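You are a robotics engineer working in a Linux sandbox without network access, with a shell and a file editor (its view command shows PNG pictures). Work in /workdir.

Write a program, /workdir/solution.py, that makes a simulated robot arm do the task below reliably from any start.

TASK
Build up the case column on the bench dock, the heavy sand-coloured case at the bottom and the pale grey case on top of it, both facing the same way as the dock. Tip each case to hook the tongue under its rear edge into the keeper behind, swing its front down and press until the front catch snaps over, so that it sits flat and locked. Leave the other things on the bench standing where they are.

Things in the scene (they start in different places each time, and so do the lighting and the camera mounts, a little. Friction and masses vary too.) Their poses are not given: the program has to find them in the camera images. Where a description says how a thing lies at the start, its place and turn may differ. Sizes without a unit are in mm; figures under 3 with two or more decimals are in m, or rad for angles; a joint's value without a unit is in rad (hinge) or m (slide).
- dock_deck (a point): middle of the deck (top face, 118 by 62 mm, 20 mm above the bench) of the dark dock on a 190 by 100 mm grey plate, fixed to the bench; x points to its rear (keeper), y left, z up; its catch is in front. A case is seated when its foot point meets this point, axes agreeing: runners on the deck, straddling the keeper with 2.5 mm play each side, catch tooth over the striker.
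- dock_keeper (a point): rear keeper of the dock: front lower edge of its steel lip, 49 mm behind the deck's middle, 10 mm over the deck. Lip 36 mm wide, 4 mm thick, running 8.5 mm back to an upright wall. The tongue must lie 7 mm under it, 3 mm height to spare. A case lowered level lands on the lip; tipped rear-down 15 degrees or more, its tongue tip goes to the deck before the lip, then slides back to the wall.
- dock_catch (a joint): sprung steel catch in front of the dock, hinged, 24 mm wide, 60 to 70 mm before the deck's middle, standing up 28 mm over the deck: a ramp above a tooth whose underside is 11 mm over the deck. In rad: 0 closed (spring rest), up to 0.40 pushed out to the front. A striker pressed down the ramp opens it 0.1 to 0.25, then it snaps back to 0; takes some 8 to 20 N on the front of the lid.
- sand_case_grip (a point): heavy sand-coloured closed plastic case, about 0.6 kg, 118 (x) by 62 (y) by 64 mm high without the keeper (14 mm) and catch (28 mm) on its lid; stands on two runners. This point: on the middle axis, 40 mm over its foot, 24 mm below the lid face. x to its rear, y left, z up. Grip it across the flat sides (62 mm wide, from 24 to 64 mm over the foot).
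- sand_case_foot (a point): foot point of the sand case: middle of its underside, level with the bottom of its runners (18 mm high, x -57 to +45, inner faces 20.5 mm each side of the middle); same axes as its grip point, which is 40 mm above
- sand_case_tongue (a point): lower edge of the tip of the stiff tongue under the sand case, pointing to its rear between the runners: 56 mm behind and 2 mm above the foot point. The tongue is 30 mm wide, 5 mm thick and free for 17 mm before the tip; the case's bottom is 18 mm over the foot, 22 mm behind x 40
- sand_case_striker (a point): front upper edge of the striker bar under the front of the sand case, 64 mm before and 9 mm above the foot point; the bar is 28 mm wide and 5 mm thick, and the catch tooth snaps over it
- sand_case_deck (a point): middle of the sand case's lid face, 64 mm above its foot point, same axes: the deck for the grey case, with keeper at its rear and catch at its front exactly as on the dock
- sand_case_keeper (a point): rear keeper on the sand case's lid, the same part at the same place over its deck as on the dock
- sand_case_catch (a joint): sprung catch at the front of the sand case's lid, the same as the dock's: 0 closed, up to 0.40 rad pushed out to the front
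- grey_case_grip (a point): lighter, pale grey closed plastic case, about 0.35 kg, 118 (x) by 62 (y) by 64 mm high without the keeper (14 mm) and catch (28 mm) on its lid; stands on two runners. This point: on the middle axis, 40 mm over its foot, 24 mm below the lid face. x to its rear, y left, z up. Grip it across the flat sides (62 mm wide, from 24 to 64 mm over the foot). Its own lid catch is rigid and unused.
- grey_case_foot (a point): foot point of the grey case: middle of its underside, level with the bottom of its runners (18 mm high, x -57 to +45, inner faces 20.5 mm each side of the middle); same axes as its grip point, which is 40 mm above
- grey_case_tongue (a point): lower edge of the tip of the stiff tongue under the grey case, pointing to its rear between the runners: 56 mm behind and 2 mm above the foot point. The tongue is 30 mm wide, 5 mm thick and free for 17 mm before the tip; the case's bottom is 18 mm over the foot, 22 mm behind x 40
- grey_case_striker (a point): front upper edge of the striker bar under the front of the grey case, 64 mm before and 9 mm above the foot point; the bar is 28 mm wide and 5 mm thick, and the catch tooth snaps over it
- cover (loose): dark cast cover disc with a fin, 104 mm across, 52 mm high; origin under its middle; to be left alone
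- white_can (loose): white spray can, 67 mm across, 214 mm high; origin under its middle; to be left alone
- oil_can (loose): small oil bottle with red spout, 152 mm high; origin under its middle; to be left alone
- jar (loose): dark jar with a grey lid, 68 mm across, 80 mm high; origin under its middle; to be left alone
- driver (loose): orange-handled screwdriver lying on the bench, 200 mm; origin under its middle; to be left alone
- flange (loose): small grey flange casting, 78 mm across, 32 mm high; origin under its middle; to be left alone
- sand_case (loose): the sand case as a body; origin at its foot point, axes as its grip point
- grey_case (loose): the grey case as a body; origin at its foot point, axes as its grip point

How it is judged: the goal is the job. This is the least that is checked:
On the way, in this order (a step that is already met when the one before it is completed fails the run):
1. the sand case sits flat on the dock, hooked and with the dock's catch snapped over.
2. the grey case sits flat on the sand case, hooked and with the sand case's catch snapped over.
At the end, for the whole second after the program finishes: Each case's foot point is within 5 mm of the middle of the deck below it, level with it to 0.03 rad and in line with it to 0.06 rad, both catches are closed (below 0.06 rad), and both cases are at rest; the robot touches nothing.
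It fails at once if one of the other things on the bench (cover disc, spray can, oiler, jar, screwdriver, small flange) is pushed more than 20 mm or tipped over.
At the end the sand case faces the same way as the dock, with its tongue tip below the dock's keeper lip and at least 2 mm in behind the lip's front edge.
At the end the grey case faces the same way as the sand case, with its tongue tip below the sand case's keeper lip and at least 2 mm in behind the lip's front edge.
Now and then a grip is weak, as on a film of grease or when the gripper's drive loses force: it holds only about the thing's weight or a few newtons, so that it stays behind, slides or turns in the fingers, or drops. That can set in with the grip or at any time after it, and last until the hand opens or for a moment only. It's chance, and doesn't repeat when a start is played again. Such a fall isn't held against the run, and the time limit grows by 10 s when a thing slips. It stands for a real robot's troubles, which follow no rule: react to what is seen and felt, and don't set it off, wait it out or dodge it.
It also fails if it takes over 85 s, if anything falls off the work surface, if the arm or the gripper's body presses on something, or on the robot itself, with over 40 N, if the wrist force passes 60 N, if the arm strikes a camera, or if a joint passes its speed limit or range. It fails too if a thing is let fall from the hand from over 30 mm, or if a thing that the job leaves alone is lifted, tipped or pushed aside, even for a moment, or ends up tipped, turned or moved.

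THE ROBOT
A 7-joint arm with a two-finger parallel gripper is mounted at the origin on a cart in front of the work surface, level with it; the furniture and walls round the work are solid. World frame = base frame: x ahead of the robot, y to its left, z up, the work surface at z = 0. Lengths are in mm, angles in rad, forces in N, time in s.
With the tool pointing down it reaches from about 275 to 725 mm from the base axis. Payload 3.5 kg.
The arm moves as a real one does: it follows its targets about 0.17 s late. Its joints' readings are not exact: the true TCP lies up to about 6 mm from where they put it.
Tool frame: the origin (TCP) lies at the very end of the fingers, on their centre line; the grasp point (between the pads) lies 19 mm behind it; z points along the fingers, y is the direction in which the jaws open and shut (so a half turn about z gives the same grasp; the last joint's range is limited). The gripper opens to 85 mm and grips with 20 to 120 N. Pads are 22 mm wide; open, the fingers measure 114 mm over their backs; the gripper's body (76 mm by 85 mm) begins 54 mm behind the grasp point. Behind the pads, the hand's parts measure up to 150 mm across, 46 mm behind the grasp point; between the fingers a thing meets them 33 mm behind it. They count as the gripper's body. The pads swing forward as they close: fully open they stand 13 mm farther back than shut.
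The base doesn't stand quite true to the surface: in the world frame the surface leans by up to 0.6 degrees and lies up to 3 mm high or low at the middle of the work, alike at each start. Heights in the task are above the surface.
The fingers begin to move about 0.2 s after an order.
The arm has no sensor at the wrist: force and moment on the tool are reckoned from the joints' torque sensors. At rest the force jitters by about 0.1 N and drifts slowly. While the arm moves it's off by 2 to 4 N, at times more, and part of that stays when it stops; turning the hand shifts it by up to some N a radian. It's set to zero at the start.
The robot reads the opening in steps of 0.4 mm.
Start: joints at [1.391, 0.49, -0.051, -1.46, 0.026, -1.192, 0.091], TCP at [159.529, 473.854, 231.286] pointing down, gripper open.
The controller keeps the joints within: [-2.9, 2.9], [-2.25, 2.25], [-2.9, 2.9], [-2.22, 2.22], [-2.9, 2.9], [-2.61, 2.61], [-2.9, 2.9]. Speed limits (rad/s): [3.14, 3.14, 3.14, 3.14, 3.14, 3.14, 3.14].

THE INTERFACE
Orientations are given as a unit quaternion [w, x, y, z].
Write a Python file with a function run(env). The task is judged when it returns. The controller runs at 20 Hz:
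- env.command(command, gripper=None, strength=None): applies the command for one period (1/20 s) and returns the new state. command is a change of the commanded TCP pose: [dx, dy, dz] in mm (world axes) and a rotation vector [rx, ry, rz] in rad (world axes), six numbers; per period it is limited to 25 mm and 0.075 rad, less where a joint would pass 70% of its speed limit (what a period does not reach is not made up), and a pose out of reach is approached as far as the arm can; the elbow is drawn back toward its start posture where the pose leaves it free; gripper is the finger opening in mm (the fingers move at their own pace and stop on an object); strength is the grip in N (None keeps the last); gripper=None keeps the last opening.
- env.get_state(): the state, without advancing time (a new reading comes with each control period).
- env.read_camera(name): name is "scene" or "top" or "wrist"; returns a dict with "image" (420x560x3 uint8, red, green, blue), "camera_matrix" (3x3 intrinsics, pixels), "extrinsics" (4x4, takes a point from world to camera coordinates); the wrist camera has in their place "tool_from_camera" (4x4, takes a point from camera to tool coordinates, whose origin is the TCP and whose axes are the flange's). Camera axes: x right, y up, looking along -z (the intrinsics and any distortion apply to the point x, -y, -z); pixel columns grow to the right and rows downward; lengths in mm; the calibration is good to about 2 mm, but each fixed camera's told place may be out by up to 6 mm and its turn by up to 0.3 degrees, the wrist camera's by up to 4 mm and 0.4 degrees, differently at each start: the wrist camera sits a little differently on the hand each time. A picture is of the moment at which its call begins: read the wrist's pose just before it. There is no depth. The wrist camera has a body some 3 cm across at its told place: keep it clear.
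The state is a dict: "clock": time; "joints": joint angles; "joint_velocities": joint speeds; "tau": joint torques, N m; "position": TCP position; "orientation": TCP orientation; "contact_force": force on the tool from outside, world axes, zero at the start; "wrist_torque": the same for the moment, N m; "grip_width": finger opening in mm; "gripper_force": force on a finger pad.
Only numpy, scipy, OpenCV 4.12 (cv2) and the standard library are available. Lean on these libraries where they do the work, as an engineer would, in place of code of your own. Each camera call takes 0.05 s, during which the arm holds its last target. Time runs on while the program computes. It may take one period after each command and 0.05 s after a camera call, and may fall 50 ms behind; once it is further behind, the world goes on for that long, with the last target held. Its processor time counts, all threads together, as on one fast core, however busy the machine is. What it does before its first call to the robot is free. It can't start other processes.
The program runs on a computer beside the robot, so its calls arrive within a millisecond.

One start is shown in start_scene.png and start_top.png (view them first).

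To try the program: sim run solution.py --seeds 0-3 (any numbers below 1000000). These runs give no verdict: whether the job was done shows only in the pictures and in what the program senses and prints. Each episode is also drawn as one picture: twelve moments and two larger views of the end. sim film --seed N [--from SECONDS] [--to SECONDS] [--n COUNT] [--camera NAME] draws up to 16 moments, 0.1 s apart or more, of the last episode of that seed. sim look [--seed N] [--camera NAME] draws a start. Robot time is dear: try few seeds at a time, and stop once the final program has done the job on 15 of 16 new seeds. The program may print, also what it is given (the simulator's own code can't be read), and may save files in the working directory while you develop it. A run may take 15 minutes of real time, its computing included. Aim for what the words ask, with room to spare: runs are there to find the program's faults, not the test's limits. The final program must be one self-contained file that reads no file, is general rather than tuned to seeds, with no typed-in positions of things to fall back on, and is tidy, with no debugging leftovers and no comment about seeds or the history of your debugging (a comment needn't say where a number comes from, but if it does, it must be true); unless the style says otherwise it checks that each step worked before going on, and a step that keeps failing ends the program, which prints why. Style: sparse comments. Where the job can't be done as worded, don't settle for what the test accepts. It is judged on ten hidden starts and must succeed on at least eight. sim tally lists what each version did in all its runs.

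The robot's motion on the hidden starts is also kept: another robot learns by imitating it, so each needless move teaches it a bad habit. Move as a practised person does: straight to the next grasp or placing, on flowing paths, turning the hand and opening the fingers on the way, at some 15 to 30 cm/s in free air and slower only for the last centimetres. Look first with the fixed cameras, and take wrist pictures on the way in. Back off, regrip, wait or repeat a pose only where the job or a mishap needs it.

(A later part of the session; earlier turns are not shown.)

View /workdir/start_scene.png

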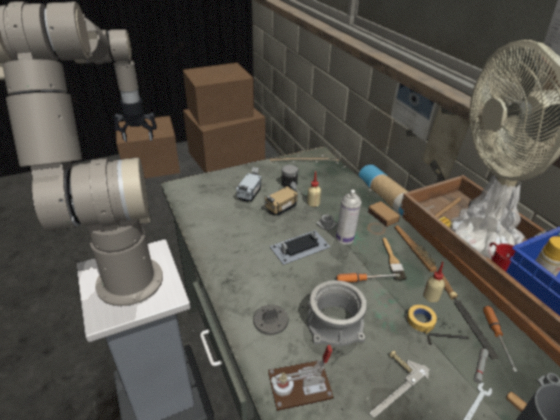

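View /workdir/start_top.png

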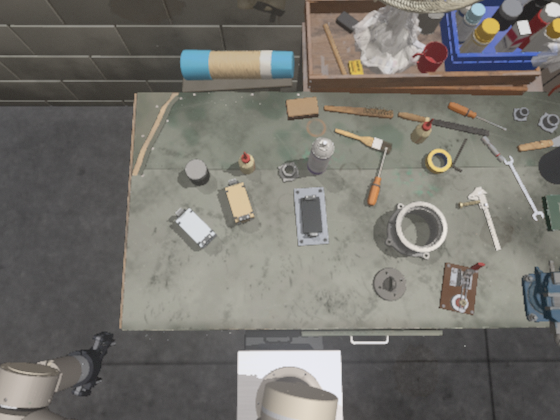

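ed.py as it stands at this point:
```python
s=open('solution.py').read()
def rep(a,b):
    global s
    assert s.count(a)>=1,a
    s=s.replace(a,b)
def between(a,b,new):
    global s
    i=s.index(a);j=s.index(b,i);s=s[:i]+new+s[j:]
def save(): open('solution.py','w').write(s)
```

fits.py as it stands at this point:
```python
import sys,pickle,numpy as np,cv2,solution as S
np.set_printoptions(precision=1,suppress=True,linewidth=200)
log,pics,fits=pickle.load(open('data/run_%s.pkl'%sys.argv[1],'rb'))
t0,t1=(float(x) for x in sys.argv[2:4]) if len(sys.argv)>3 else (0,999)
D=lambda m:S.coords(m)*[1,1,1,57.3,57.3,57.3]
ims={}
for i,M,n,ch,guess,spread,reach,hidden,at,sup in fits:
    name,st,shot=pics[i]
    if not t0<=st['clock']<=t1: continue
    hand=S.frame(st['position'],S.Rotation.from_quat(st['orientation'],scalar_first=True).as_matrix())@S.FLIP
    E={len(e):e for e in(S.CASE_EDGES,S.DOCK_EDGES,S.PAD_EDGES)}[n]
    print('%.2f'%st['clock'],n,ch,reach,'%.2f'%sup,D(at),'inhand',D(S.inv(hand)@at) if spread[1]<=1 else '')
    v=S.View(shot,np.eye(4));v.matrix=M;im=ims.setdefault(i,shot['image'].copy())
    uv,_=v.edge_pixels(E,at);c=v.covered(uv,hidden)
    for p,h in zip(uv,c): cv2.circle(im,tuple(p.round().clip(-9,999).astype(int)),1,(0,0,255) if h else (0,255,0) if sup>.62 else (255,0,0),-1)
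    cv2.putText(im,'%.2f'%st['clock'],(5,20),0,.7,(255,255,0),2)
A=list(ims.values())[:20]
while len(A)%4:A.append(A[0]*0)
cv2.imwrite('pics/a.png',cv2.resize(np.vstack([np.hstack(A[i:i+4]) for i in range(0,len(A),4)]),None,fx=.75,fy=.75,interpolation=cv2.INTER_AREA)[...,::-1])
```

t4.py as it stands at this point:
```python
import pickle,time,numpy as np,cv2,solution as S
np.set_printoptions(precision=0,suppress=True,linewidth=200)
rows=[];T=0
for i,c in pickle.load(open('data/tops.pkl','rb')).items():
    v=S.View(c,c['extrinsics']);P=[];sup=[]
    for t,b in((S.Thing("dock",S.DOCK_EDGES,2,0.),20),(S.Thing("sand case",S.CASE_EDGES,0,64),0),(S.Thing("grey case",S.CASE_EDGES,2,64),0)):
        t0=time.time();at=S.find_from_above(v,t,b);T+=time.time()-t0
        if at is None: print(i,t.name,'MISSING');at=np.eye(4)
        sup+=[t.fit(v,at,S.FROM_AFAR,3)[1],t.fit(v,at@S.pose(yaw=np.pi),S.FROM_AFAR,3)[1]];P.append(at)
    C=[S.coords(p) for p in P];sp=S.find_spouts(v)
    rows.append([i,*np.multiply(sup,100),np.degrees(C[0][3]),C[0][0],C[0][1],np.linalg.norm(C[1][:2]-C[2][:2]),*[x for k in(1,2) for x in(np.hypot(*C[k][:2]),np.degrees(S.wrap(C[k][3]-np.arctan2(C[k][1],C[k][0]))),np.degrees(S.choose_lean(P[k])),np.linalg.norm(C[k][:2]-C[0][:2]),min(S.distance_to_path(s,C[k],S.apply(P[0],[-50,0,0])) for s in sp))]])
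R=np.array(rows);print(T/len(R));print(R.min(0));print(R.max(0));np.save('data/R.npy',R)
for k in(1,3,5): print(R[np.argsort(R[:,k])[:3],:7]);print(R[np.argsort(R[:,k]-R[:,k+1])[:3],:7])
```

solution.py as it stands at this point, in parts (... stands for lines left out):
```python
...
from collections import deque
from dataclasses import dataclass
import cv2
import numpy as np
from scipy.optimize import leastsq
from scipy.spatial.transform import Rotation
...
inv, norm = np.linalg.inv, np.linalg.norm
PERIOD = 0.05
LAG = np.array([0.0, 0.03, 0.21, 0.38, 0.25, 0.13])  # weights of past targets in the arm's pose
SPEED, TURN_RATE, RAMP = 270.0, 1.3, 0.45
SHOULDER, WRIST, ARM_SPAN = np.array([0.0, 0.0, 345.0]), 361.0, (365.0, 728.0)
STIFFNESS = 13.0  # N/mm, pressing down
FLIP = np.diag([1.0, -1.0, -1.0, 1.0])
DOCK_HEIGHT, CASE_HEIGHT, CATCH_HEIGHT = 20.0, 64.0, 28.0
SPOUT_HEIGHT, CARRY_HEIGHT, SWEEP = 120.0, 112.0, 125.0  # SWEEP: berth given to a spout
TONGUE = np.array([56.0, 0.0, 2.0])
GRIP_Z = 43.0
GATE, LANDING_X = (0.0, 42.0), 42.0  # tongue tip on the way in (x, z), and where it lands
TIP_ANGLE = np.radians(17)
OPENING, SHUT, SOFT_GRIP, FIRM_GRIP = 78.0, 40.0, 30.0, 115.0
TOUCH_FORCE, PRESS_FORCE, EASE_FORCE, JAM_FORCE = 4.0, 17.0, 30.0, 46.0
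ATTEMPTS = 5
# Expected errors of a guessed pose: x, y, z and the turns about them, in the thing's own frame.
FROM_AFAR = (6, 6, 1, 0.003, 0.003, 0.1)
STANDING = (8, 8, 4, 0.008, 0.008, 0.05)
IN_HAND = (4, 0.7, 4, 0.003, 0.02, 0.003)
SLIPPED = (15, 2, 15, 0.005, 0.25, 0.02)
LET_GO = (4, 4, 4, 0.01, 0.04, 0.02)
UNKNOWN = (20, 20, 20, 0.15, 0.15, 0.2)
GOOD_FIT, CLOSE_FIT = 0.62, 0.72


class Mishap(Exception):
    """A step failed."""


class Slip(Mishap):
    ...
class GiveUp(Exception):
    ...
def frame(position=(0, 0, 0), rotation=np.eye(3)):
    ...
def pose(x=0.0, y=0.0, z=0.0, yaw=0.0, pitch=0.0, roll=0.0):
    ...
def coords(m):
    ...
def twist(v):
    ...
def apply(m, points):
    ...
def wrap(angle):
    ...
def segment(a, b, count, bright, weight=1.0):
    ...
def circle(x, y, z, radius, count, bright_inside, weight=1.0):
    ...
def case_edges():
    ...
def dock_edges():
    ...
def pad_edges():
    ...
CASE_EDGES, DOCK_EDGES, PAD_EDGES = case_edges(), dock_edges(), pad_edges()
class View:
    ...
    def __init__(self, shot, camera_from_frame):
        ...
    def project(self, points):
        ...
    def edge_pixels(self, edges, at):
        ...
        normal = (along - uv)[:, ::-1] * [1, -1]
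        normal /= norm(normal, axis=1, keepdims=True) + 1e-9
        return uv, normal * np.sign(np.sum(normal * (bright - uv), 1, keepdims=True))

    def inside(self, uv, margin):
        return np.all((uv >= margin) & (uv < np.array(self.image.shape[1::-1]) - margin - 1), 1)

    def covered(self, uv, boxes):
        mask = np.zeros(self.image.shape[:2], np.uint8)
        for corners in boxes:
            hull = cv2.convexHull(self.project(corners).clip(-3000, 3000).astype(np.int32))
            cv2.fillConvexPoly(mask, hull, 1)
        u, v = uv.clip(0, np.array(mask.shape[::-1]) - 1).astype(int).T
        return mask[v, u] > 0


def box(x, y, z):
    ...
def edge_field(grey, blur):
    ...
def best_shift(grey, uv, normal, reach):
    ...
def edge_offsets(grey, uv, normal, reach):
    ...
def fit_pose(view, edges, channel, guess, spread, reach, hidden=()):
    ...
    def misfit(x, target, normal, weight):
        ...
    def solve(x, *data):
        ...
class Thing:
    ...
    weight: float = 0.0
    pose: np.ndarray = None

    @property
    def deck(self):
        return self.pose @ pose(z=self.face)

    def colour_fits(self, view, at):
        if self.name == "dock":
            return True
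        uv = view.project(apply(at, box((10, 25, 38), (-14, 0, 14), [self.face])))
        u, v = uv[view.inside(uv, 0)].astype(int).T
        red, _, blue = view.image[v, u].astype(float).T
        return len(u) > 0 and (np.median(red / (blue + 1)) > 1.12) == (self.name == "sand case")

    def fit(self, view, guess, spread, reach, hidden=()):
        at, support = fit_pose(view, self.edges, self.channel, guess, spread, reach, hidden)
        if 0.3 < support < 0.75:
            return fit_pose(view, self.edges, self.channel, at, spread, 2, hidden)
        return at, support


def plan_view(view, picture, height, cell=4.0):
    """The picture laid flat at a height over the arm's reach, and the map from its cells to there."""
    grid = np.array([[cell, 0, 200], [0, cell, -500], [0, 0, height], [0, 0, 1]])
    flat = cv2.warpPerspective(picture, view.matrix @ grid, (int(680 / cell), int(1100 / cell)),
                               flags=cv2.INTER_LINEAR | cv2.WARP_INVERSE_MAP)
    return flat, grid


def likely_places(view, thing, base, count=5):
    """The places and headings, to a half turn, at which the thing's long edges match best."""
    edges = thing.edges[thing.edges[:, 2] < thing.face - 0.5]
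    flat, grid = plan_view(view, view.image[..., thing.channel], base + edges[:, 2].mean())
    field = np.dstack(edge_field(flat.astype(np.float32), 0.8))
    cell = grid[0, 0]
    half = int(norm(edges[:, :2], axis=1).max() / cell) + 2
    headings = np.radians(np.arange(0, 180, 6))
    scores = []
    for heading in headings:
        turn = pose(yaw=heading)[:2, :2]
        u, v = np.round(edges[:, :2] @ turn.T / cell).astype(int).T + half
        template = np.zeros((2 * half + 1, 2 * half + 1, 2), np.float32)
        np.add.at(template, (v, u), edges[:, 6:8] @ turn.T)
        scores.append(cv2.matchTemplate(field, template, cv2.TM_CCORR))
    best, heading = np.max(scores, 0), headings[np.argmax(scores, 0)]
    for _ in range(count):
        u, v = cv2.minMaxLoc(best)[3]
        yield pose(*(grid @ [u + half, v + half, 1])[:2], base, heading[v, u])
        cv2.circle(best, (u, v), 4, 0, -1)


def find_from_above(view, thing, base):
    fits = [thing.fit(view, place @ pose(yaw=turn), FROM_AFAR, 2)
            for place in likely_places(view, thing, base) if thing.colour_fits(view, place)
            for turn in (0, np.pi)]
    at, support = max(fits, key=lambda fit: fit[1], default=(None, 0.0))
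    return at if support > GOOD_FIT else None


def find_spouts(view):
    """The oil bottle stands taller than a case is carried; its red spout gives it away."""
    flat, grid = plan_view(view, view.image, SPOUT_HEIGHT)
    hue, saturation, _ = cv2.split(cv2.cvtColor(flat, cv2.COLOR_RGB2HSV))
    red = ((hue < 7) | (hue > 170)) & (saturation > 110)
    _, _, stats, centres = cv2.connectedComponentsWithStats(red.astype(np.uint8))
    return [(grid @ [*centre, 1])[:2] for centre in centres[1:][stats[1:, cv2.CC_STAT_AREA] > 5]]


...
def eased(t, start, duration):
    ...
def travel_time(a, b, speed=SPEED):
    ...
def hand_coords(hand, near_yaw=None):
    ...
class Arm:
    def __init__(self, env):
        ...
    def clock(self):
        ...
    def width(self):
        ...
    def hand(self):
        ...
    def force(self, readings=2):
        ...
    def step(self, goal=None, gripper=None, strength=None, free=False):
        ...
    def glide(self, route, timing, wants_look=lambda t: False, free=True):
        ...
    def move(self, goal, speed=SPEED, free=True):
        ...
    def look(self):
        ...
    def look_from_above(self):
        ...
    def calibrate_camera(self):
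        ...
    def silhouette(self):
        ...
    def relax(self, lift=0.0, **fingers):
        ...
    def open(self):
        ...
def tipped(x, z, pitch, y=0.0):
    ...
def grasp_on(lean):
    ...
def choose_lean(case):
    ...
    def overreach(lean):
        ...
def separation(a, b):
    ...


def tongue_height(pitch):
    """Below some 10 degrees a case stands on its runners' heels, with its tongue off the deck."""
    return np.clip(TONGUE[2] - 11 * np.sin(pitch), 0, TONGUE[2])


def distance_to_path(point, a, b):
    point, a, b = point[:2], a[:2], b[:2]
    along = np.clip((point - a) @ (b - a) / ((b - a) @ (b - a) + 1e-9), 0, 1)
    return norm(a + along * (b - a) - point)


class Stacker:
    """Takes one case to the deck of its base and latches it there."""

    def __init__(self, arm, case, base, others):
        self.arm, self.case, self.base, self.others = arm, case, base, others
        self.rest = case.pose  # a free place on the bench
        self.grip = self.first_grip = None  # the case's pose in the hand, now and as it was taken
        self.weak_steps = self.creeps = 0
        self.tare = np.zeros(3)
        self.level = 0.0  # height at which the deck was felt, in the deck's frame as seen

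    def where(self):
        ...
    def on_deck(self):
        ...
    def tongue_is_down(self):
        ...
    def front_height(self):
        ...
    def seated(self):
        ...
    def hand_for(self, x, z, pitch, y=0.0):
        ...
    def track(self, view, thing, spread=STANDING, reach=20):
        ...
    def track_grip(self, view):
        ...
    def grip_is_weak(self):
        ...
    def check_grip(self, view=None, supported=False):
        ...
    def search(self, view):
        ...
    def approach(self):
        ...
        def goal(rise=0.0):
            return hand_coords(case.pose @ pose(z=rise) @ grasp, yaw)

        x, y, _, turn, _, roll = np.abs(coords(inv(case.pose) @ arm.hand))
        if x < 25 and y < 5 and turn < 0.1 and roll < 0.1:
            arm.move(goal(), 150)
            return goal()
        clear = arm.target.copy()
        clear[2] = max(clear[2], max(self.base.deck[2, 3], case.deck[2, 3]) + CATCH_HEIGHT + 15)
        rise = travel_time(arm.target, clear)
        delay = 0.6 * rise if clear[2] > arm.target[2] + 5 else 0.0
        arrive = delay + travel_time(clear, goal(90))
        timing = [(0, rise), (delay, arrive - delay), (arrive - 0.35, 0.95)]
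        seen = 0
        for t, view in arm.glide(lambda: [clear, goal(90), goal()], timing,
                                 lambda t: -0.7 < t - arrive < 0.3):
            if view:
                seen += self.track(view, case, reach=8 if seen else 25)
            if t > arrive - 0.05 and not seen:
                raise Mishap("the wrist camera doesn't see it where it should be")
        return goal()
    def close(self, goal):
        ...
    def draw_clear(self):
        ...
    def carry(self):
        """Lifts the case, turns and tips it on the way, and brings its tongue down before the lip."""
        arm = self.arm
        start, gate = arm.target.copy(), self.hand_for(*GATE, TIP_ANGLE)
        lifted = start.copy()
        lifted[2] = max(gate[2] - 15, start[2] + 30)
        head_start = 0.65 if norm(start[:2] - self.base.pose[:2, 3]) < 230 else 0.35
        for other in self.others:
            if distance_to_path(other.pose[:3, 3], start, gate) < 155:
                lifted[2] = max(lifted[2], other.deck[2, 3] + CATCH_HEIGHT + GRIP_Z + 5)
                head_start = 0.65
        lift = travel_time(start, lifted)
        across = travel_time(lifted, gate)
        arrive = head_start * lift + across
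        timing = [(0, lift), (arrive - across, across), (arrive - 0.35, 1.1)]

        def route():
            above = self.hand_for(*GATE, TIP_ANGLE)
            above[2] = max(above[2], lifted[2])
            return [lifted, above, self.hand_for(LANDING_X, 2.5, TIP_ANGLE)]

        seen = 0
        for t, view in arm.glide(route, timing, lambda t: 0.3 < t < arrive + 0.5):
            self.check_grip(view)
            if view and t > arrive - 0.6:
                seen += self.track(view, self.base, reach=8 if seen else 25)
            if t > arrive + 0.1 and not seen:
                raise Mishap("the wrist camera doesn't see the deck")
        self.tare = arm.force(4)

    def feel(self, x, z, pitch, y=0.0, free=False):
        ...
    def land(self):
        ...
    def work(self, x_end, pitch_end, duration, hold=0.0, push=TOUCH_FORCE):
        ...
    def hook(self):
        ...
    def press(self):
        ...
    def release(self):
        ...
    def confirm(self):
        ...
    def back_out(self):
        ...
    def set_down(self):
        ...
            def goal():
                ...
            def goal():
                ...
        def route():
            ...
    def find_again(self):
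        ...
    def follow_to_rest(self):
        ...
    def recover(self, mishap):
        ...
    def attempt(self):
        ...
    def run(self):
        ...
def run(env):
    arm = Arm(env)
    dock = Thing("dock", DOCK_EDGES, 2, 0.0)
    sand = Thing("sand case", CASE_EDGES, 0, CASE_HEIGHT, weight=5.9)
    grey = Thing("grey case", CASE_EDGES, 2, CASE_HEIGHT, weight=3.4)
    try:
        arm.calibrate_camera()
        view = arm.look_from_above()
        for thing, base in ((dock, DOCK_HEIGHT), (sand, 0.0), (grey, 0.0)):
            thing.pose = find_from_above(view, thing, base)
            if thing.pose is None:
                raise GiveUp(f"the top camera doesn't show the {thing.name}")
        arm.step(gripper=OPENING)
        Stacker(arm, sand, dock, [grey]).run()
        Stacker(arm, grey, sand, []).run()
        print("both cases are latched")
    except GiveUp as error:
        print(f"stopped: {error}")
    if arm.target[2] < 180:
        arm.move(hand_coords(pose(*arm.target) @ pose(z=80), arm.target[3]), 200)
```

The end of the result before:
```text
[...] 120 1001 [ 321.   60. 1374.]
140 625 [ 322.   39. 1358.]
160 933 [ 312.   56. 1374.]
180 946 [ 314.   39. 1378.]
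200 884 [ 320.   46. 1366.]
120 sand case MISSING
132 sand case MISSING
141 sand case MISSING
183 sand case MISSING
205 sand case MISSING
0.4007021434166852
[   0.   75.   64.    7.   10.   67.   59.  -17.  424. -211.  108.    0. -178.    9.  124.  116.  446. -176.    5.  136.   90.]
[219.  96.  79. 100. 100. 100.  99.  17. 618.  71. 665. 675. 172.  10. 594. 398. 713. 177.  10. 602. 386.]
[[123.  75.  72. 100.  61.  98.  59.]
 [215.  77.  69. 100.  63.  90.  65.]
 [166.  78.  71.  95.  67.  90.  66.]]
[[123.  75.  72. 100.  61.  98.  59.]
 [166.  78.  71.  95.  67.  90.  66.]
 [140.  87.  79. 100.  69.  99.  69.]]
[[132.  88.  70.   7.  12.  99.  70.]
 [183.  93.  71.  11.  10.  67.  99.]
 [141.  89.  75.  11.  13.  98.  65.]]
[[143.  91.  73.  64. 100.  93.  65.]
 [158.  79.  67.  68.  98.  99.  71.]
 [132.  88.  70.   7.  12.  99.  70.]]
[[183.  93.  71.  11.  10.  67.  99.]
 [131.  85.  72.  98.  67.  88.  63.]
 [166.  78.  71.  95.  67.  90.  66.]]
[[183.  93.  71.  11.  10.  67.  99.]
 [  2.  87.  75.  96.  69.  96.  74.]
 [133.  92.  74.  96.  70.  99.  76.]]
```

```bash
cd /workdir; cp solution.py tmpl_version.py; python3 - <<'E'
from ed import *
between('def likely_places(','def find_spouts(','''def deck_outlines(view, contrast, height):
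    """(x, y, heading) of deck-sized rectangles that stand out at a given height, best first."""
    flat, grid = plan_view(view, contrast, height)
    found = []
    for level in np.arange(*np.percentile(flat[::3, ::3], [10, 99.9]), 7):
        mask = cv2.morphologyEx((flat > level).astype(np.uint8), cv2.MORPH_OPEN, np.ones((3, 3)))
        for contour in cv2.findContours(mask, cv2.RETR_LIST, cv2.CHAIN_APPROX_SIMPLE)[0]:
            area = cv2.contourArea(contour) * CELL ** 2
            if 4000 < area < 10000:
                centre, sides, angle = cv2.minAreaRect(contour)
                width, length = np.sort(sides) * CELL
                misfit = abs(length - 115) + 2 * abs(width - 59) + 100 * (1 - area / (length * width))
                heading = np.radians(angle + 90 * (sides[0] < sides[1]))
                found.append((misfit, *(grid @ [*centre, 1])[:2], heading))
    outlines = []
    for misfit, *outline in sorted(found):
        if misfit < 100 and all(norm(np.subtract(outline, other)[:2]) > 4 for other in outlines):
            outlines.append(outline)
    return outlines


def find_from_above(view, thing, base):
    red, _, blue = cv2.split(view.image.astype(np.float32))
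    contrast = {"sand case": red - blue, "grey case": blue, "dock": -blue}[thing.name]
    places = [pose(x, y, base, yaw) for x, y, yaw in deck_outlines(view, contrast, base + thing.face)]
    best, best_support = None, 0.7
    for place in [place for place in places if thing.colour_fits(view, place)][:5]:
        at, support = thing.fit(view, place, FROM_AFAR, 3)
        for fit in ((at, support), thing.fit(view, at @ pose(yaw=np.pi), FROM_AFAR, 3)):
            if fit[1] > best_support:
                best, best_support = fit
        if best_support > 0.88:
            break
    return best


''')
rep("height, cell=4.0):","height):");rep("[[cell, 0, 200], [0, cell, -500]","[[CELL, 0, 200], [0, CELL, -500]");rep("(int(680 / cell), int(1100 / cell))","(272, 440)")
rep("stats[1:, cv2.CC_STAT_AREA] > 5","stats[1:, cv2.CC_STAT_AREA] > 12")
rep("GOOD_FIT, CLOSE_FIT","CELL = 2.5\nGOOD_FIT, CLOSE_FIT")
save()
E
OMP_NUM_THREADS=1 python3 t4.py
```

```text
0.07830443101770737
[   0.   75.   64.   89.   58.   88.   59.  -17.  424. -211.  108.  455. -178.    8.  124.  116.  446. -176.    6.  136.   90.]
[219.  96.  80. 100.  74. 100.  76.  17. 618.  71. 394. 675. 180.  10. 563. 368. 713. 177.  10. 602. 387.]
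[[123.  75.  72. 100.  61.  98.  59.]
 [215.  77.  69. 100.  63.  90.  64.]
 [166.  78.  71.  95.  67.  90.  66.]]
[[123.  75.  72. 100.  61.  98.  59.]
 [166.  78.  71.  95.  67.  90.  66.]
 [140.  87.  79. 100.  69.  99.  69.]]
[[204.  89.  67.  89.  58.  98.  66.]
 [114.  90.  72.  92.  68. 100.  64.]
 [117.  92.  75.  92.  67.  96.  63.]]
[[102.  87.  73.  92.  68.  92.  62.]
 [175.  88.  71.  96.  72.  93.  66.]
 [114.  90.  72.  92.  68. 100.  64.]]
[[131.  85.  72.  98.  67.  88.  63.]
 [166.  78.  71.  95.  67.  90.  66.]
 [215.  77.  69. 100.  63.  90.  64.]]
[[  2.  87.  75.  96.  69.  96.  75.]
 [133.  92.  74.  96.  70.  99.  76.]
 [166.  78.  71.  95.  67.  90.  66.]]
```

```bash
cd /workdir; cat > t5.py <<'E'
import pickle,time,numpy as np,cv2,solution as S
np.set_printoptions(precision=0,suppress=True,linewidth=200)
rows=[];tiles={}
for i,c in pickle.load(open('data/tops.pkl','rb')).items():
    v=S.View(c,c['extrinsics']);t=S.Thing("dock",S.DOCK_EDGES,2,0.);at=S.find_from_above(v,t,20)
    a=[t.fit(v,at@S.pose(yaw=y),S.FROM_AFAR,3) for y in(0,np.pi)];g=v.image[...,1].astype(np.float32)
    def I(m,p):
        u=v.project(S.apply(m,p)).astype(np.float32)[None];return cv2.remap(g,u[...,0],u[...,1],cv2.INTER_CUBIC).mean()
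    r=[i,100*(a[0][1]-a[1][1])]
    sc=lambda f:f(a[0][0])-f(a[1][0])
    r.append(sc(lambda m:I(m,[[57.6,11,16.4],[57.6,-11,16.4]])-I(m,[[57.6,0,16.4]])))
    r.append(sc(lambda m:I(m,[[53,15,14],[53,-15,14]])))
    r.append(sc(lambda m:I(m,[[57.6,11,16.4],[57.6,-11,16.4]])))
    r.append(sc(lambda m:I(m,[[68,15,0],[68,-15,0]])))
    rows.append(r);u=v.project(at[:3,3]);tiles[i]=cv2.warpAffine(v.image,np.float32([[5,0,130-5*u[0]],[0,5,190-5*u[1]]]),(260,380),flags=cv2.INTER_CUBIC)
R=np.array(rows);print(R.mean(0),R.std(0))
for k in range(1,6): print(k,R[np.argsort(R[:,k])[:4]].tolist().__repr__()[:0],R[np.argsort(R[:,k])[:4]].ravel())
cv2.imwrite('pics/a.png',np.hstack([tiles[i] for i in(123,166,140,215,158,2)])[...,::-1])
E
python3 t5.py
```

View /workdir/pics/a.png

```text
[142.  17.  71.  24.  94.  44.] [59.  4. 15. 14. 14. 20.]
1  [123.   4.  75.  38.  66.  60. 166.   8.  47.  26.  80.  68. 140.   8.  96.  32.  72.  56. 167.   8.  63.  50.  83.  39.]
2  [192.  12.  30.  42.  87.  43. 205.  18.  35.  45.  75.  17. 208.  16.  36.  22.  88.  46. 158.  12.  41.  25.  81.  57.]
3  [  9.  10.  94.  -7.  81.  75.   3.  17.  70.  -3.  80.  55. 125.  19.  68.  -0.  96.  46.   5.  14.  78.  -0.  91.  62.]
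4  [141.  14. 115.  22.  50.  25. 146.  11.  54.  27.  62.  51. 123.   4.  75.  38.  66.  60. 177.   8.  47.  18.  68.  36.]
5  [203.  21.  82.  54. 126. -37. 154.  16.  83.  45. 117. -24. 117.  17.  80.  65. 117. -19. 184.  25.  60.  45. 105. -17.]
```

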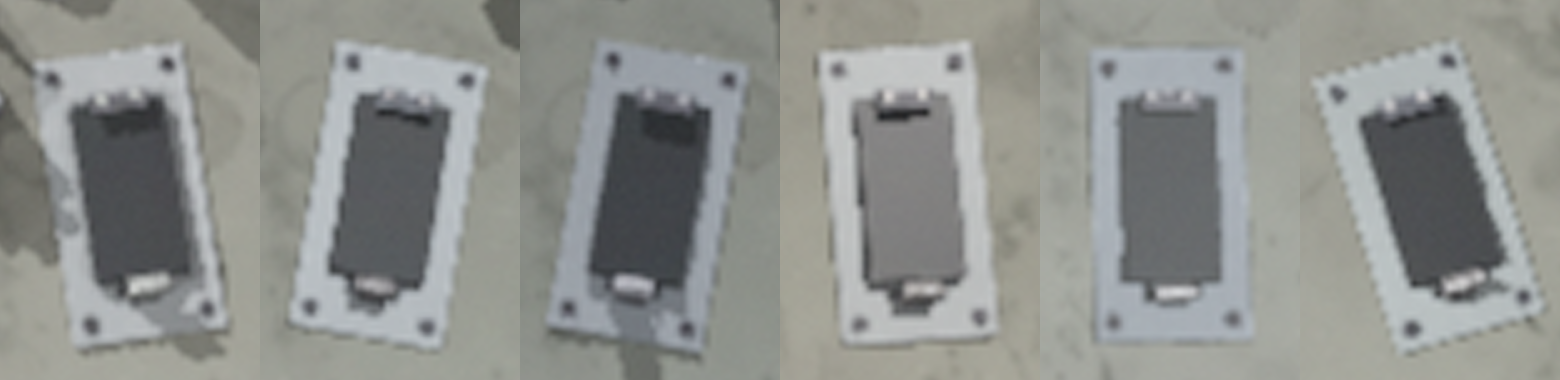

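```bash
cd /workdir; python3 - <<'E'
from ed import *
between("    best, best_support = None, 0.7","def find_spouts(",'''    best, best_score = None, 0.0
    for place in [place for place in places if thing.colour_fits(view, place)][:5]:
        one_way = thing.fit(view, place, FROM_AFAR, 3)
        for at, support in (one_way, thing.fit(view, one_way[0] @ pose(yaw=np.pi), FROM_AFAR, 3)):
            score = support + thing.rivet_contrast(view, at)
            if support > GOOD_FIT and score > best_score:
                best, best_score = at, score
        if best_score > 1.0:
            break
    return best


''')
between("    def colour_fits(","    def fit(",'''    def colour_fits(self, view, at):
        if self.name == "dock":
            return True
        red, _, blue = view.colours(apply(at, box((10, 25, 38), (-14, 0, 14), [self.face]))).T
        return (np.median(red / (blue + 1)) > 1.12) == (self.name == "sand case")

    def rivet_contrast(self, view, at):
        """The keeper's two bright rivets tell the rear from the front."""
        left, between, right = view.colours(apply(at, box([57], (11, 0, -11), [self.face + 16])))[:, 1]
        return ((left + right) / 2 - between) / 255

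''')
rep('''    def covered(''','''    def colours(self, points):
        uv = self.project(points).astype(np.float32)[None]
        return cv2.remap(self.image, uv, None, cv2.INTER_CUBIC)[0].astype(float)

    def covered(''')
between("def distance_to_path(","class Stacker:",'''def detour(a, b, spouts):
    """The sideways shift of the way from a to b that gives every spout its berth."""
    a, b, shift = a[:2], b[:2], np.zeros(6)
    for spout in spouts:
        along = np.clip((spout - a) @ (b - a) / ((b - a) @ (b - a) + 1e-9), 0, 1)
        away = a + along * (b - a) - spout
        shift[:2] += away / (norm(away) + 1e-9) * max(0, SWEEP - norm(away))
    return shift


''')
rep("def __init__(self, arm, case, base, others):\n        self.arm, self.case, self.base, self.others = arm, case, base, others",
    "def __init__(self, arm, case, base, others, spouts):\n        self.arm, self.case, self.base = arm, case, base\n        self.others, self.spouts = others, spouts")
between("        start, gate = arm.target.copy()","        seen = 0\n        for t, view in arm.glide(route, timing, lambda t: 0.3",'''        start, gate = arm.target.copy(), self.hand_for(*GATE, TIP_ANGLE)
        lifted = start.copy()
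        lifted[2] = max(start[2], gate[2] - 15)
        if norm(start[:2] - gate[:2]) > 90:
            lifted[2] = max(lifted[2], start[2] + self.rest[2, 3] + CARRY_HEIGHT - self.where()[2, 3])
        aside = detour(start, gate, self.spouts)
        lift, across = travel_time(start, lifted), travel_time(lifted, gate)
        arrive = 0.55 * lift + across
        descent = 0.85 + (max(gate[2], lifted[2]) - gate[2] + GATE[1]) / 200
        timing = [(0, lift), (0.4 * lift, 0.6), (arrive - across, across),
                  (max(0, arrive - 0.8), 0.8), (arrive - 0.35, descent)]

        def route():
            above = self.hand_for(*GATE, TIP_ANGLE)
            above[2] = max(above[2], lifted[2])
            landing = self.hand_for(LANDING_X, 2.5, TIP_ANGLE)
            return [lifted, lifted + aside, above + aside, above, landing]

''')
rep("lambda t: 0.3 < t < arrive + 0.5","lambda t: 0.3 < t < arrive + descent - 0.55")
rep('''            if t > arrive - 0.05 and not seen:
                raise Mishap("the wrist camera doesn't see it where it should be")
''','''            if t < arrive:
                tare = arm.force(4)
            elif not seen:
                raise Mishap("the wrist camera doesn't see it where it should be")
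            elif norm(arm.force(1) - tare) > 16:
                arm.relax(lift=10)
                raise Mishap("the hand meets something on the way down")
''')
rep('''        arm.step(gripper=OPENING)
        Stacker(arm, sand, dock, [grey]).run()
        Stacker(arm, grey, sand, []).run()''','''        spouts = find_spouts(view)
        arm.step(gripper=OPENING)
        Stacker(arm, sand, dock, [grey], spouts).run()
        Stacker(arm, grey, sand, [], spouts).run()''')
save()
E
sed -i 's/S.distance_to_path(s,C\[k\],S.apply(P\[0\],\[-50,0,0\])) for s in sp/-np.linalg.norm(S.detour(C[k],S.apply(P[0],[-50,0,0]),sp)) for _ in [0]/' t4.py; OMP_NUM_THREADS=1 python3 t4.py | head -4; python3 -c "
import numpy as np;np.set_printoptions(precision=0,suppress=True,linewidth=200);R=np.load('data/R.npy')
for r in R:
  if max(abs(r[12]),abs(r[17]))>170 or min(r[15],r[20])<-15 or min(r[13],r[18])<9 or r[10]<120: print(r[0],r[7:])"
```

```text
0.06625522936091703
[   0.   75.   64.   89.   58.   88.   59.  -17.  424. -211.  108.  455. -178.    8.  124.   -9.  446. -176.    6.  136.  -35.]
[219.  96.  80. 100.  74. 100.  76.  17. 618.  71. 394. 675. 180.  10. 563.  -0. 713. 177.  10. 602.  -0.]
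[[123.  75.  72. 100.  61.  98.  59.]
114.0 [   5.  544. -102.  251.  621.  -22.   10.  454.   -0.  630. -176.   10.  236.   -3.]
117.0 [  16.  452. -134.  108.  579.   82.   10.  430.   -0.  491.  -98.   10.  435.   -0.]
131.0 [  10.  576. -153.  322.  463.   53.   10.  422.   -0.  659.   39.   10.  208.  -31.]
135.0 [   6.  597.  -98.  206.  582.   65.   10.  369.   -0.  647. -175.   10.  197.   -0.]
137.0 [  10.  554.  -37.  294.  487. -176.   10.  465.   -0.  642.  -85.   10.  289.   -0.]
143.0 [-17. 470. -74. 351. 520. 180.  10. 141.  -0. 501.  47.  10. 456.  -0.]
144.0 [  7. 493. -92. 252. 555. 172.  10. 192.  -0. 586. -83.  10. 428.  -0.]
150.0 [ -6. 472.  57. 165. 557.  11.  10. 172.  -0. 675. -92.  10. 208. -30.]
156.0 [ -15.  496.   -5.  216.  574. -174.   10.  225.   -0.  612. -112.   10.  424.   -0.]
157.0 [   6.  540.  -90.  230.  579. -175.   10.  412.   -0.  676.   58.   10.  280.  -30.]
161.0 [ 16. 583. -97. 287. 467. -45.  10. 447.  -0. 645.  74.  10. 268. -24.]
163.0 [  10.  484. -196.  344.  589.    7.   10.  311.   -0.  579.  177.   10.  602.   -0.]
164.0 [ -12.  510. -185.  160.  575.   68.   10.  318.   -0.  531.  173.   10.  444.   -0.]
170.0 [  -6.  533.  -52.  202.  463.  -74.   10.  326.   -0.  595. -170.   10.  209.   -0.]
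177.0 [   1.  592.  -20.  215.  620. -145.   10.  342.   -0.  653.  -79.   10.  158.  -26.]
180.0 [ -10.  479.  -31.  158.  518. -178.   10.  124.   -0.  495.  105.   10.  264.   -0.]
188.0 [   4.  561.  -52.  128.  596. -176.   10.  379.   -0.  659.    1.   10.  308.   -0.]
190.0 [   5.  512. -211.  295.  527.  -98.   10.  502.   -0.  694.  102.   10.  370.  -35.]
194.0 [  -1.  618. -115.  275.  588.  -90.   10.  437.   -0.  662.  -25.   10.  199.  -31.]
12.0 [ -11.  542. -118.  205.  675. -129.    8.  428.   -0.  470.   94.   10.  346.   -0.]
15.0 [-14. 575. -48. 201. 524.  40.  10. 344.  -0. 713.  88.   6. 354.  -0.]
```

```bash
cd /workdir; for s in 156 135 190 133; do sim run dev.py --seeds $s | grep -v 'drawn\|1 run' & done; wait
```

```text
seed 135: stopped at 13.28 s: the force at the wrist passed 60 N (13.28 s)
  peaks (forces smoothed over 0.04 s; joint_speed as a share of its limit): {'wrist_N': 63.08, 'joint_speed': 0.49}
  printed:
    close    3.25 [-27.3 420.  -25.7  85.7   1.    0.6] F [-0.1  1.7 16.8] lvl 0.0 grip [ -2.9   0.9 -26.6   0.1  10.1   0.3] q [ 0.4   0.86  0.09 -1.44  0.11 -0.78 -1.23]
    land     7.05 [42.3 -0.4 -0.7 -0.  17.  -0. ] F [-0.7  1.1  6.1] lvl -0.7
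    hook     7.75 [55.3 -0.1 -0.4 -0.  16.9 -0. ] F [-0.4 -2.1  4.2] lvl -0.7
    press    9.20 [56.3  0.1  1.1 -0.  -0.4 -0. ] F [-1.9  0.  18.3] lvl -0.7
    confirm  9.55 [56.1 -0.6  1.1 -0.1 -0.5  0.1] F [-0.5 -0.5  7.6] lvl -0.7
seed 133: ran (22.35 s)
  peaks (forces smoothed over 0.04 s; joint_speed as a share of its limit): {'wrist_N': 17.26, 'joint_speed': 0.3}
  printed:
    close    3.30 [128.6 389.6 -23.  -25.9  -0.3  -0.7] F [-2.1  0.9 10.7] lvl 0.0 grip [ -4.5   0.3 -25.5  -0.   10.4  -0. ] q [ 0.8   1.03 -0.23 -1.27  0.04 -0.77  1.01]
    land     7.35 [43.4 -0.4 -0.5  0.  16.9 -0. ] F [ 0.7 -1.2  8. ] lvl -0.5
    hook     8.05 [55.2  0.3 -0.4  0.  16.9  0. ] F [-1.5  0.4  6.6] lvl -0.5
    press    9.55 [56.6 -0.3  1.4  0.1 -0.4  0. ] F [-2.2  4.  23.4] lvl -0.5
    confirm  9.90 [56.3 -0.2  1.4  0.2 -0.3  0.2] F [2.2 0.1 8.7] lvl -0.5
    close    13.60 [-64.8 425.7 -82.9 127.6   0.1   0.2] F [-0.2 -0.9 14.9] lvl 0.0 grip [ -3.4   0.8 -24.5  -0.1  10.2   0.3] q [ 0.31  0.75  0.3  -1.69 -0.05 -0.77 -1.75]
    land     17.60 [42.  -0.8 -0.7 -0.1 17.  -0. ] F [-0.6  0.   5.6] lvl -0.7
    hook     18.30 [55.  -0.2 -0.6 -0.1 16.9 -0. ] F [-0.5 -0.5  3.2] lvl -0.7
    press    19.80 [56.  -1.5  1.2 -0.1 -0.4 -0.2] F [-3.3  0.8 20.9] lvl -0.7
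    confirm  20.15 [55.9 -1.7  1.1 -0.2 -0.3  0.1] F [0.2 0.6 3.9] lvl -0.7
    both cases are latched
    log 193116
seed 156: ran (23.4 s)
  peaks (forces smoothed over 0.04 s; joint_speed as a share of its limit): {'wrist_N': 30.91, 'joint_speed': 0.45}
  printed:
    close    4.65 [ -62.1  189.7  -21.8 -136.8   -0.8    1. ] F [-1.2  1.3  8.9] lvl 0.0 grip [ -2.5   0.4 -26.4   0.    9.9   0.1] q [ 0.65  1.29 -0.55 -0.83  0.52 -1.32  2.88]
    land     8.85 [42.8  0.3 -0.1  0.1 16.9  0. ] F [-1.6 -1.  10.4] lvl -0.1
    hook     9.55 [55.6 -0.   0.1  0.1 16.8  0. ] F [-2.9  0.5 13.2] lvl -0.1
    press    11.00 [56.7  0.4  2.3  0.1 -0.4  0.1] F [ 2.1  1.  11.8] lvl -0.1
    confirm  11.35 [55.6 -0.4  2.4  0.2 -0.5  0.1] F [ 2.1 -1.   8.5] lvl -0.1
    close    14.90 [-117.6  356.1  -81.1  -54.3   -0.3    0.3] F [-2.1  1.6  5.6] lvl 0.0 grip [ -3.1   0.2 -23.1   0.1  10.1  -0.1] q [ 0.98  1.11 -0.14 -1.04 -0.04 -1.09  2.14]
    land     18.70 [43.  -0.6 -0.1 -0.  16.9 -0. ] F [-3.  -0.1  8.8] lvl -0.1
    hook     19.40 [55.4 -0.  -0.1 -0.  16.8  0. ] F [-3.8  1.4 12.1] lvl -0.1
    press    20.85 [57.4  0.4  2.4  0.2 -0.1  0. ] F [-1.8 -1.3 17.9] lvl -0.1
    confirm  21.20 [57.6  0.9  2.4  0.2 -0.  -0. ] F [ 0.6 -0.5  3.7] lvl -0.1
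    both cases are latched
    log 190628
seed 190: ran (25.5 s, 0.05 s of it while the program computed)
  peaks (forces smoothed over 0.04 s; joint_speed as a share of its limit): {'wrist_N': 19.69, 'joint_speed': 0.48}
  printed:
    sand case, at 2.5 s: the wrist camera doesn't see it where it should be
    find_again 2.60 [-11.6 446.  -23.1 -70.   -0.6  -0.3] F [-3.7  2.8  0.4] lvl 0.0
    close    4.00 [-10.7 447.  -22.2 -70.   -0.5  -0.2] F [-1.6  0.6  9.4] lvl 0.0 grip [ -3.4   0.4 -24.1   0.1  10.1  -0. ] q [ 0.95  0.99 -0.3  -1.42  0.11 -0.81  1.84]
    land     8.15 [41.9 -0.7  0.9  0.  17.1 -0.1] F [-0.6  3.7 10.1] lvl 0.9
    hook     8.85 [55.3  0.3  1.2 -0.  16.8  0. ] F [-1.  -0.   6.5] lvl 0.9
    press    10.30 [56.7 -0.3  2.8  0.1 -0.2  0. ] F [-0.2  4.2 17. ] lvl 0.9
    confirm  10.65 [55.7 -0.4  2.6  0.2 -0.   0.3] F [ 0.3 -0.5  8.4] lvl 0.9
    grey case, at 13.1 s: the wrist camera doesn't see it where it should be
    find_again 13.20 [187.7 362.8 -84.3 106.4   1.   -0. ] F [-1.1  3.  -1.3] lvl 0.0
    close    14.60 [188.2 363.1 -82.8 106.3   1.2  -0. ] F [ 0.3  0.8 16.8] lvl 0.0 grip [  0.7   0.8 -23.6  -0.1   6.1   0.2] q [ 0.01  1.11  0.47 -0.87 -0.35 -1.25 -1.59]
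    grey case, at 14.8 s: the grip has gone weak
    set_down 15.20 [189.8 364.2 -84.6 106.3   0.8  -0.7] F [-0.2 -0.2  4.4] lvl 0.0
    find_again 15.60 [188.1 363.5 -82.7 106.3   1.    0. ] F [ 0.  -0.3  3.7] lvl 0.0
    close    16.40 [188.1 363.5 -82.5 106.2   1.1   0. ] F [4.1 0.8 4.8] lvl 0.0 grip [  2.2   0.7 -24.6  -0.1   5.    0.1] q [ 0.05  1.12  0.39 -0.84 -0.3  -1.25 -1.61]
    grey case, at 19.0 s: the wrist camera doesn't see the deck
    back_out 19.00 [14.6 15.2 41.7  4.4 15.9 -0.1] F [-2.3 -0.5 -0.2] lvl 0.0
    land     20.70 [42.6 -0.8  1.  -0.1 16.9 -0.1] F [-0.6  0.3  5. ] lvl 1.0
    hook     21.40 [54.6  0.1  1.   0.  17.1  0. ] F [-1.6  0.6  5.5] lvl 1.0
    press    22.90 [56.2 -1.1  2.9 -0.1  0.  -0.2] F [-1.7  4.2 23.1] lvl 1.0
    confirm  23.25 [56.3 -1.6  2.5 -0.1  0.2 -0.2] F [0.2 0.3 2.8] lvl 1.0
    both cases are latched
    log 188593
```

```bash
cd /workdir; sim film --seed 135 --from 11.7 --to 13.3 --n 12 --camera wrist; sim film --seed 135 --from 11.7 --to 13.3 --n 12 --camera scene; python3 fits.py 188593 17 21;python3 fits.py 188593 11 14; python3 fits.py 188593 1 4; ls -t pics | head -3
```

View /workdir/pics/a.png

```text
picture: /workdir/pics/part_1_135.png
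picture: /workdir/pics/part_2_135.png
17.05 100 2 8 0.97 [689.9 106.5  51.7 111.1   1.1   1.1] inhand [  2.2   0.7 -24.7  -0.1   5.    0.1]
17.30 100 2 8 0.96 [675.3  99.6 109.9 109.2   1.3   0.6] inhand [  2.2   0.7 -24.6  -0.2   5.    0.1]
17.55 100 2 8 0.97 [641.8  58.6 128.7  98.1   3.2   0.6] inhand [  2.1   0.7 -24.6  -0.1   5.1   0.1]
17.80 100 2 8 0.97 [608.7  10.1 131.4  82.9   5.5   0.5] inhand [  2.    0.7 -24.5  -0.1   5.1   0.1]
18.05 100 2 8 0.97 [576.3 -36.9 133.5  67.6   7.9   0.4] inhand [  2.    0.7 -24.5  -0.1   5.1   0.1]
18.30 100 2 8 0.97 [544.5 -84.5 135.3  52.3  10.1   0.2] inhand [  2.    0.7 -24.5  -0.1   5.1   0.1]
18.30 100 0 25 0.00 [ 515.7 -218.1   17.9    5.     0.9   -0.2] inhand 
18.55 100 2 8 0.97 [ 513.3 -131.3  138.4   36.8   12.4    0.1] inhand [  2.    0.7 -24.5  -0.1   5.1   0.1]
18.55 100 0 25 0.46 [ 514.  -220.    21.6    4.5    1.    -0.3] inhand 
18.55 100 0 2 0.46 [ 514.3 -218.9   22.6    4.     1.    -0.4] inhand 
18.80 100 2 8 0.97 [ 489.3 -174.8  139.9   21.5   14.9    0. ] inhand [  2.    0.7 -24.5  -0.1   5.1   0.2]
18.80 100 0 25 0.35 [ 515.4 -218.8   23.6    4.3    0.9   -0.4] inhand 
18.80 100 0 2 0.41 [ 515.5 -218.5   24.1    3.9    0.9   -0.7] inhand 
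19.35 100 2 8 0.97 [ 480.1 -220.4  124.6    5.    17.8   -0.2] inhand [  2.1   0.7 -24.6  -0.1   5.1   0.2]
19.35 100 0 25 0.98 [ 515.2 -218.7   18.9    4.9    1.1   -0.2] inhand 
19.60 100 2 8 0.97 [ 470.  -223.4  132.8    4.5   18.1   -0.3] inhand [  2.    0.7 -24.5  -0.1   5.1   0.2]
19.60 100 0 8 0.98 [ 515.4 -218.8   19.     4.9    1.    -0.3] inhand 
19.85 100 2 8 0.96 [ 479.9 -221.5  122.2    4.6   18.2   -0.3] inhand [  2.1   0.7 -24.6  -0.1   5.    0.1]
19.85 100 0 8 0.75 [ 516.2 -218.5   18.     4.9    0.8   -0.2] inhand 
19.85 100 0 2 0.77 [ 516.3 -218.4   17.8    4.9    0.7   -0.2] inhand 
12.35 100 2 25 0.00 [695.9 118.5   0.  112.1   0.   -0. ] inhand 
12.60 100 2 25 0.42 [690.  110.9  -4.4 112.1  -0.   -0. ] inhand 
12.60 100 2 2 0.46 [689.9 111.6  -2.2 111.6  -0.2   0.1] inhand 
12.85 100 2 25 0.40 [690.7 110.8  -3.9 111.2   0.2   0.4] inhand 
12.85 100 2 2 0.41 [690.5 110.2  -5.2 111.3   0.6   0.8] inhand 
13.10 100 2 90 0.79 [690.3 108.4  -7.5 111.6   0.6   1.6] inhand 
13.20 100 2 40 0.99 [690.9 107.6  -7.7 111.4   0.9   0.9] inhand 
1.75 100 0 25 0.32 [450.5 279.5  -6.9 -65.8   0.1   0.1] inhand 
1.75 100 0 2 0.52 [450.8 279.5  -8.1 -65.7   0.1   0.1] inhand 
2.00 100 0 25 0.52 [450.3 281.2  -5.1 -65.4  -0.3  -0.1] inhand 
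2.00 100 0 2 0.49 [450.7 280.5  -6.6 -65.5  -0.3  -0.1] inhand 
2.25 100 0 25 0.45 [450.7 281.6  -4.  -65.4   0.1  -0.1] inhand 
2.25 100 0 2 0.45 [450.8 281.4  -4.5 -65.5   0.1  -0.1] inhand 
2.50 100 0 90 0.80 [450.5 281.6  -6.  -65.2  -0.6  -0.3] inhand 
2.60 100 0 40 0.98 [450.  282.3  -5.6 -65.   -0.6  -0.3] inhand 
4.00 100 0 8 1.00 [450.8 283.3  -4.7 -64.9  -0.5  -0.2] inhand [ -3.4   0.4 -24.1   0.1  10.1  -0. ]
a.png
part_2_135.png
part_1_135.png
```

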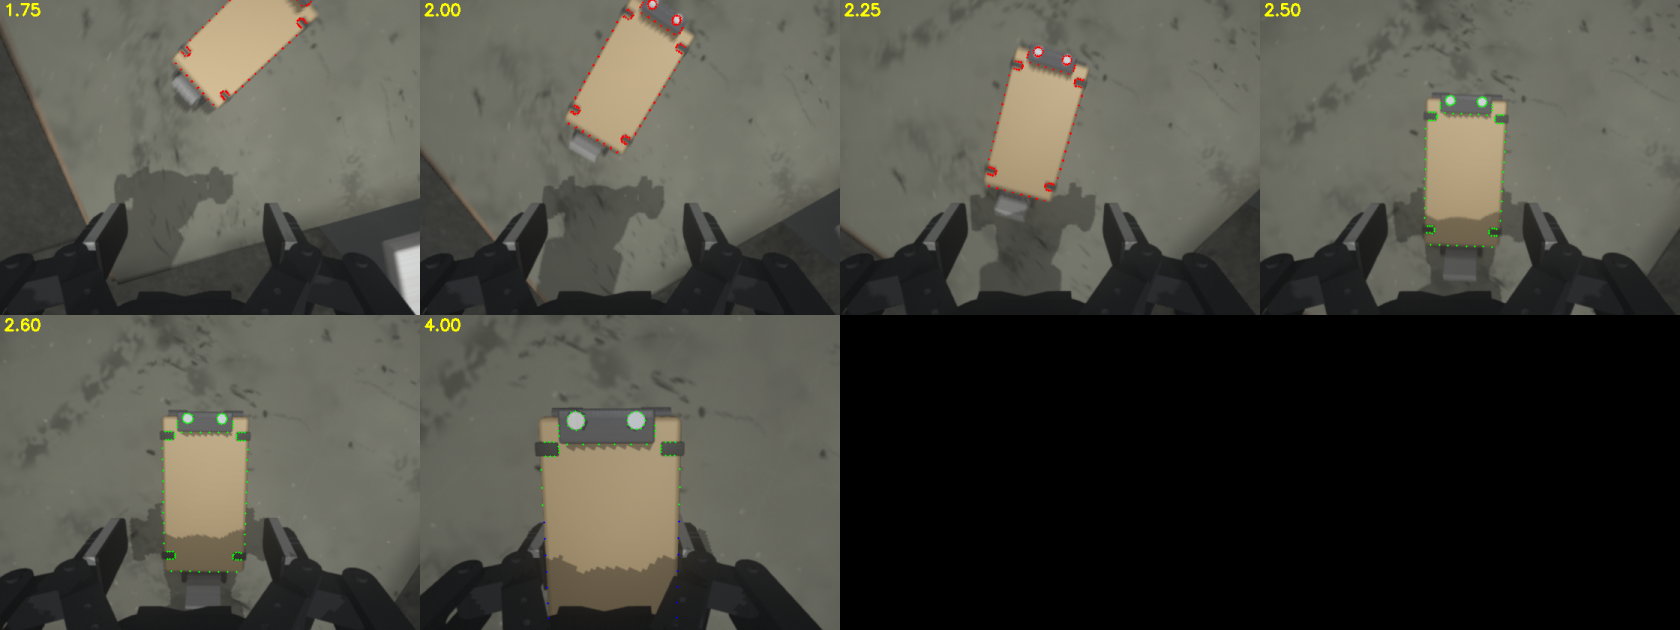

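View /workdir/pics/part_1_135.png

View /workdir/pics/part_2_135.png

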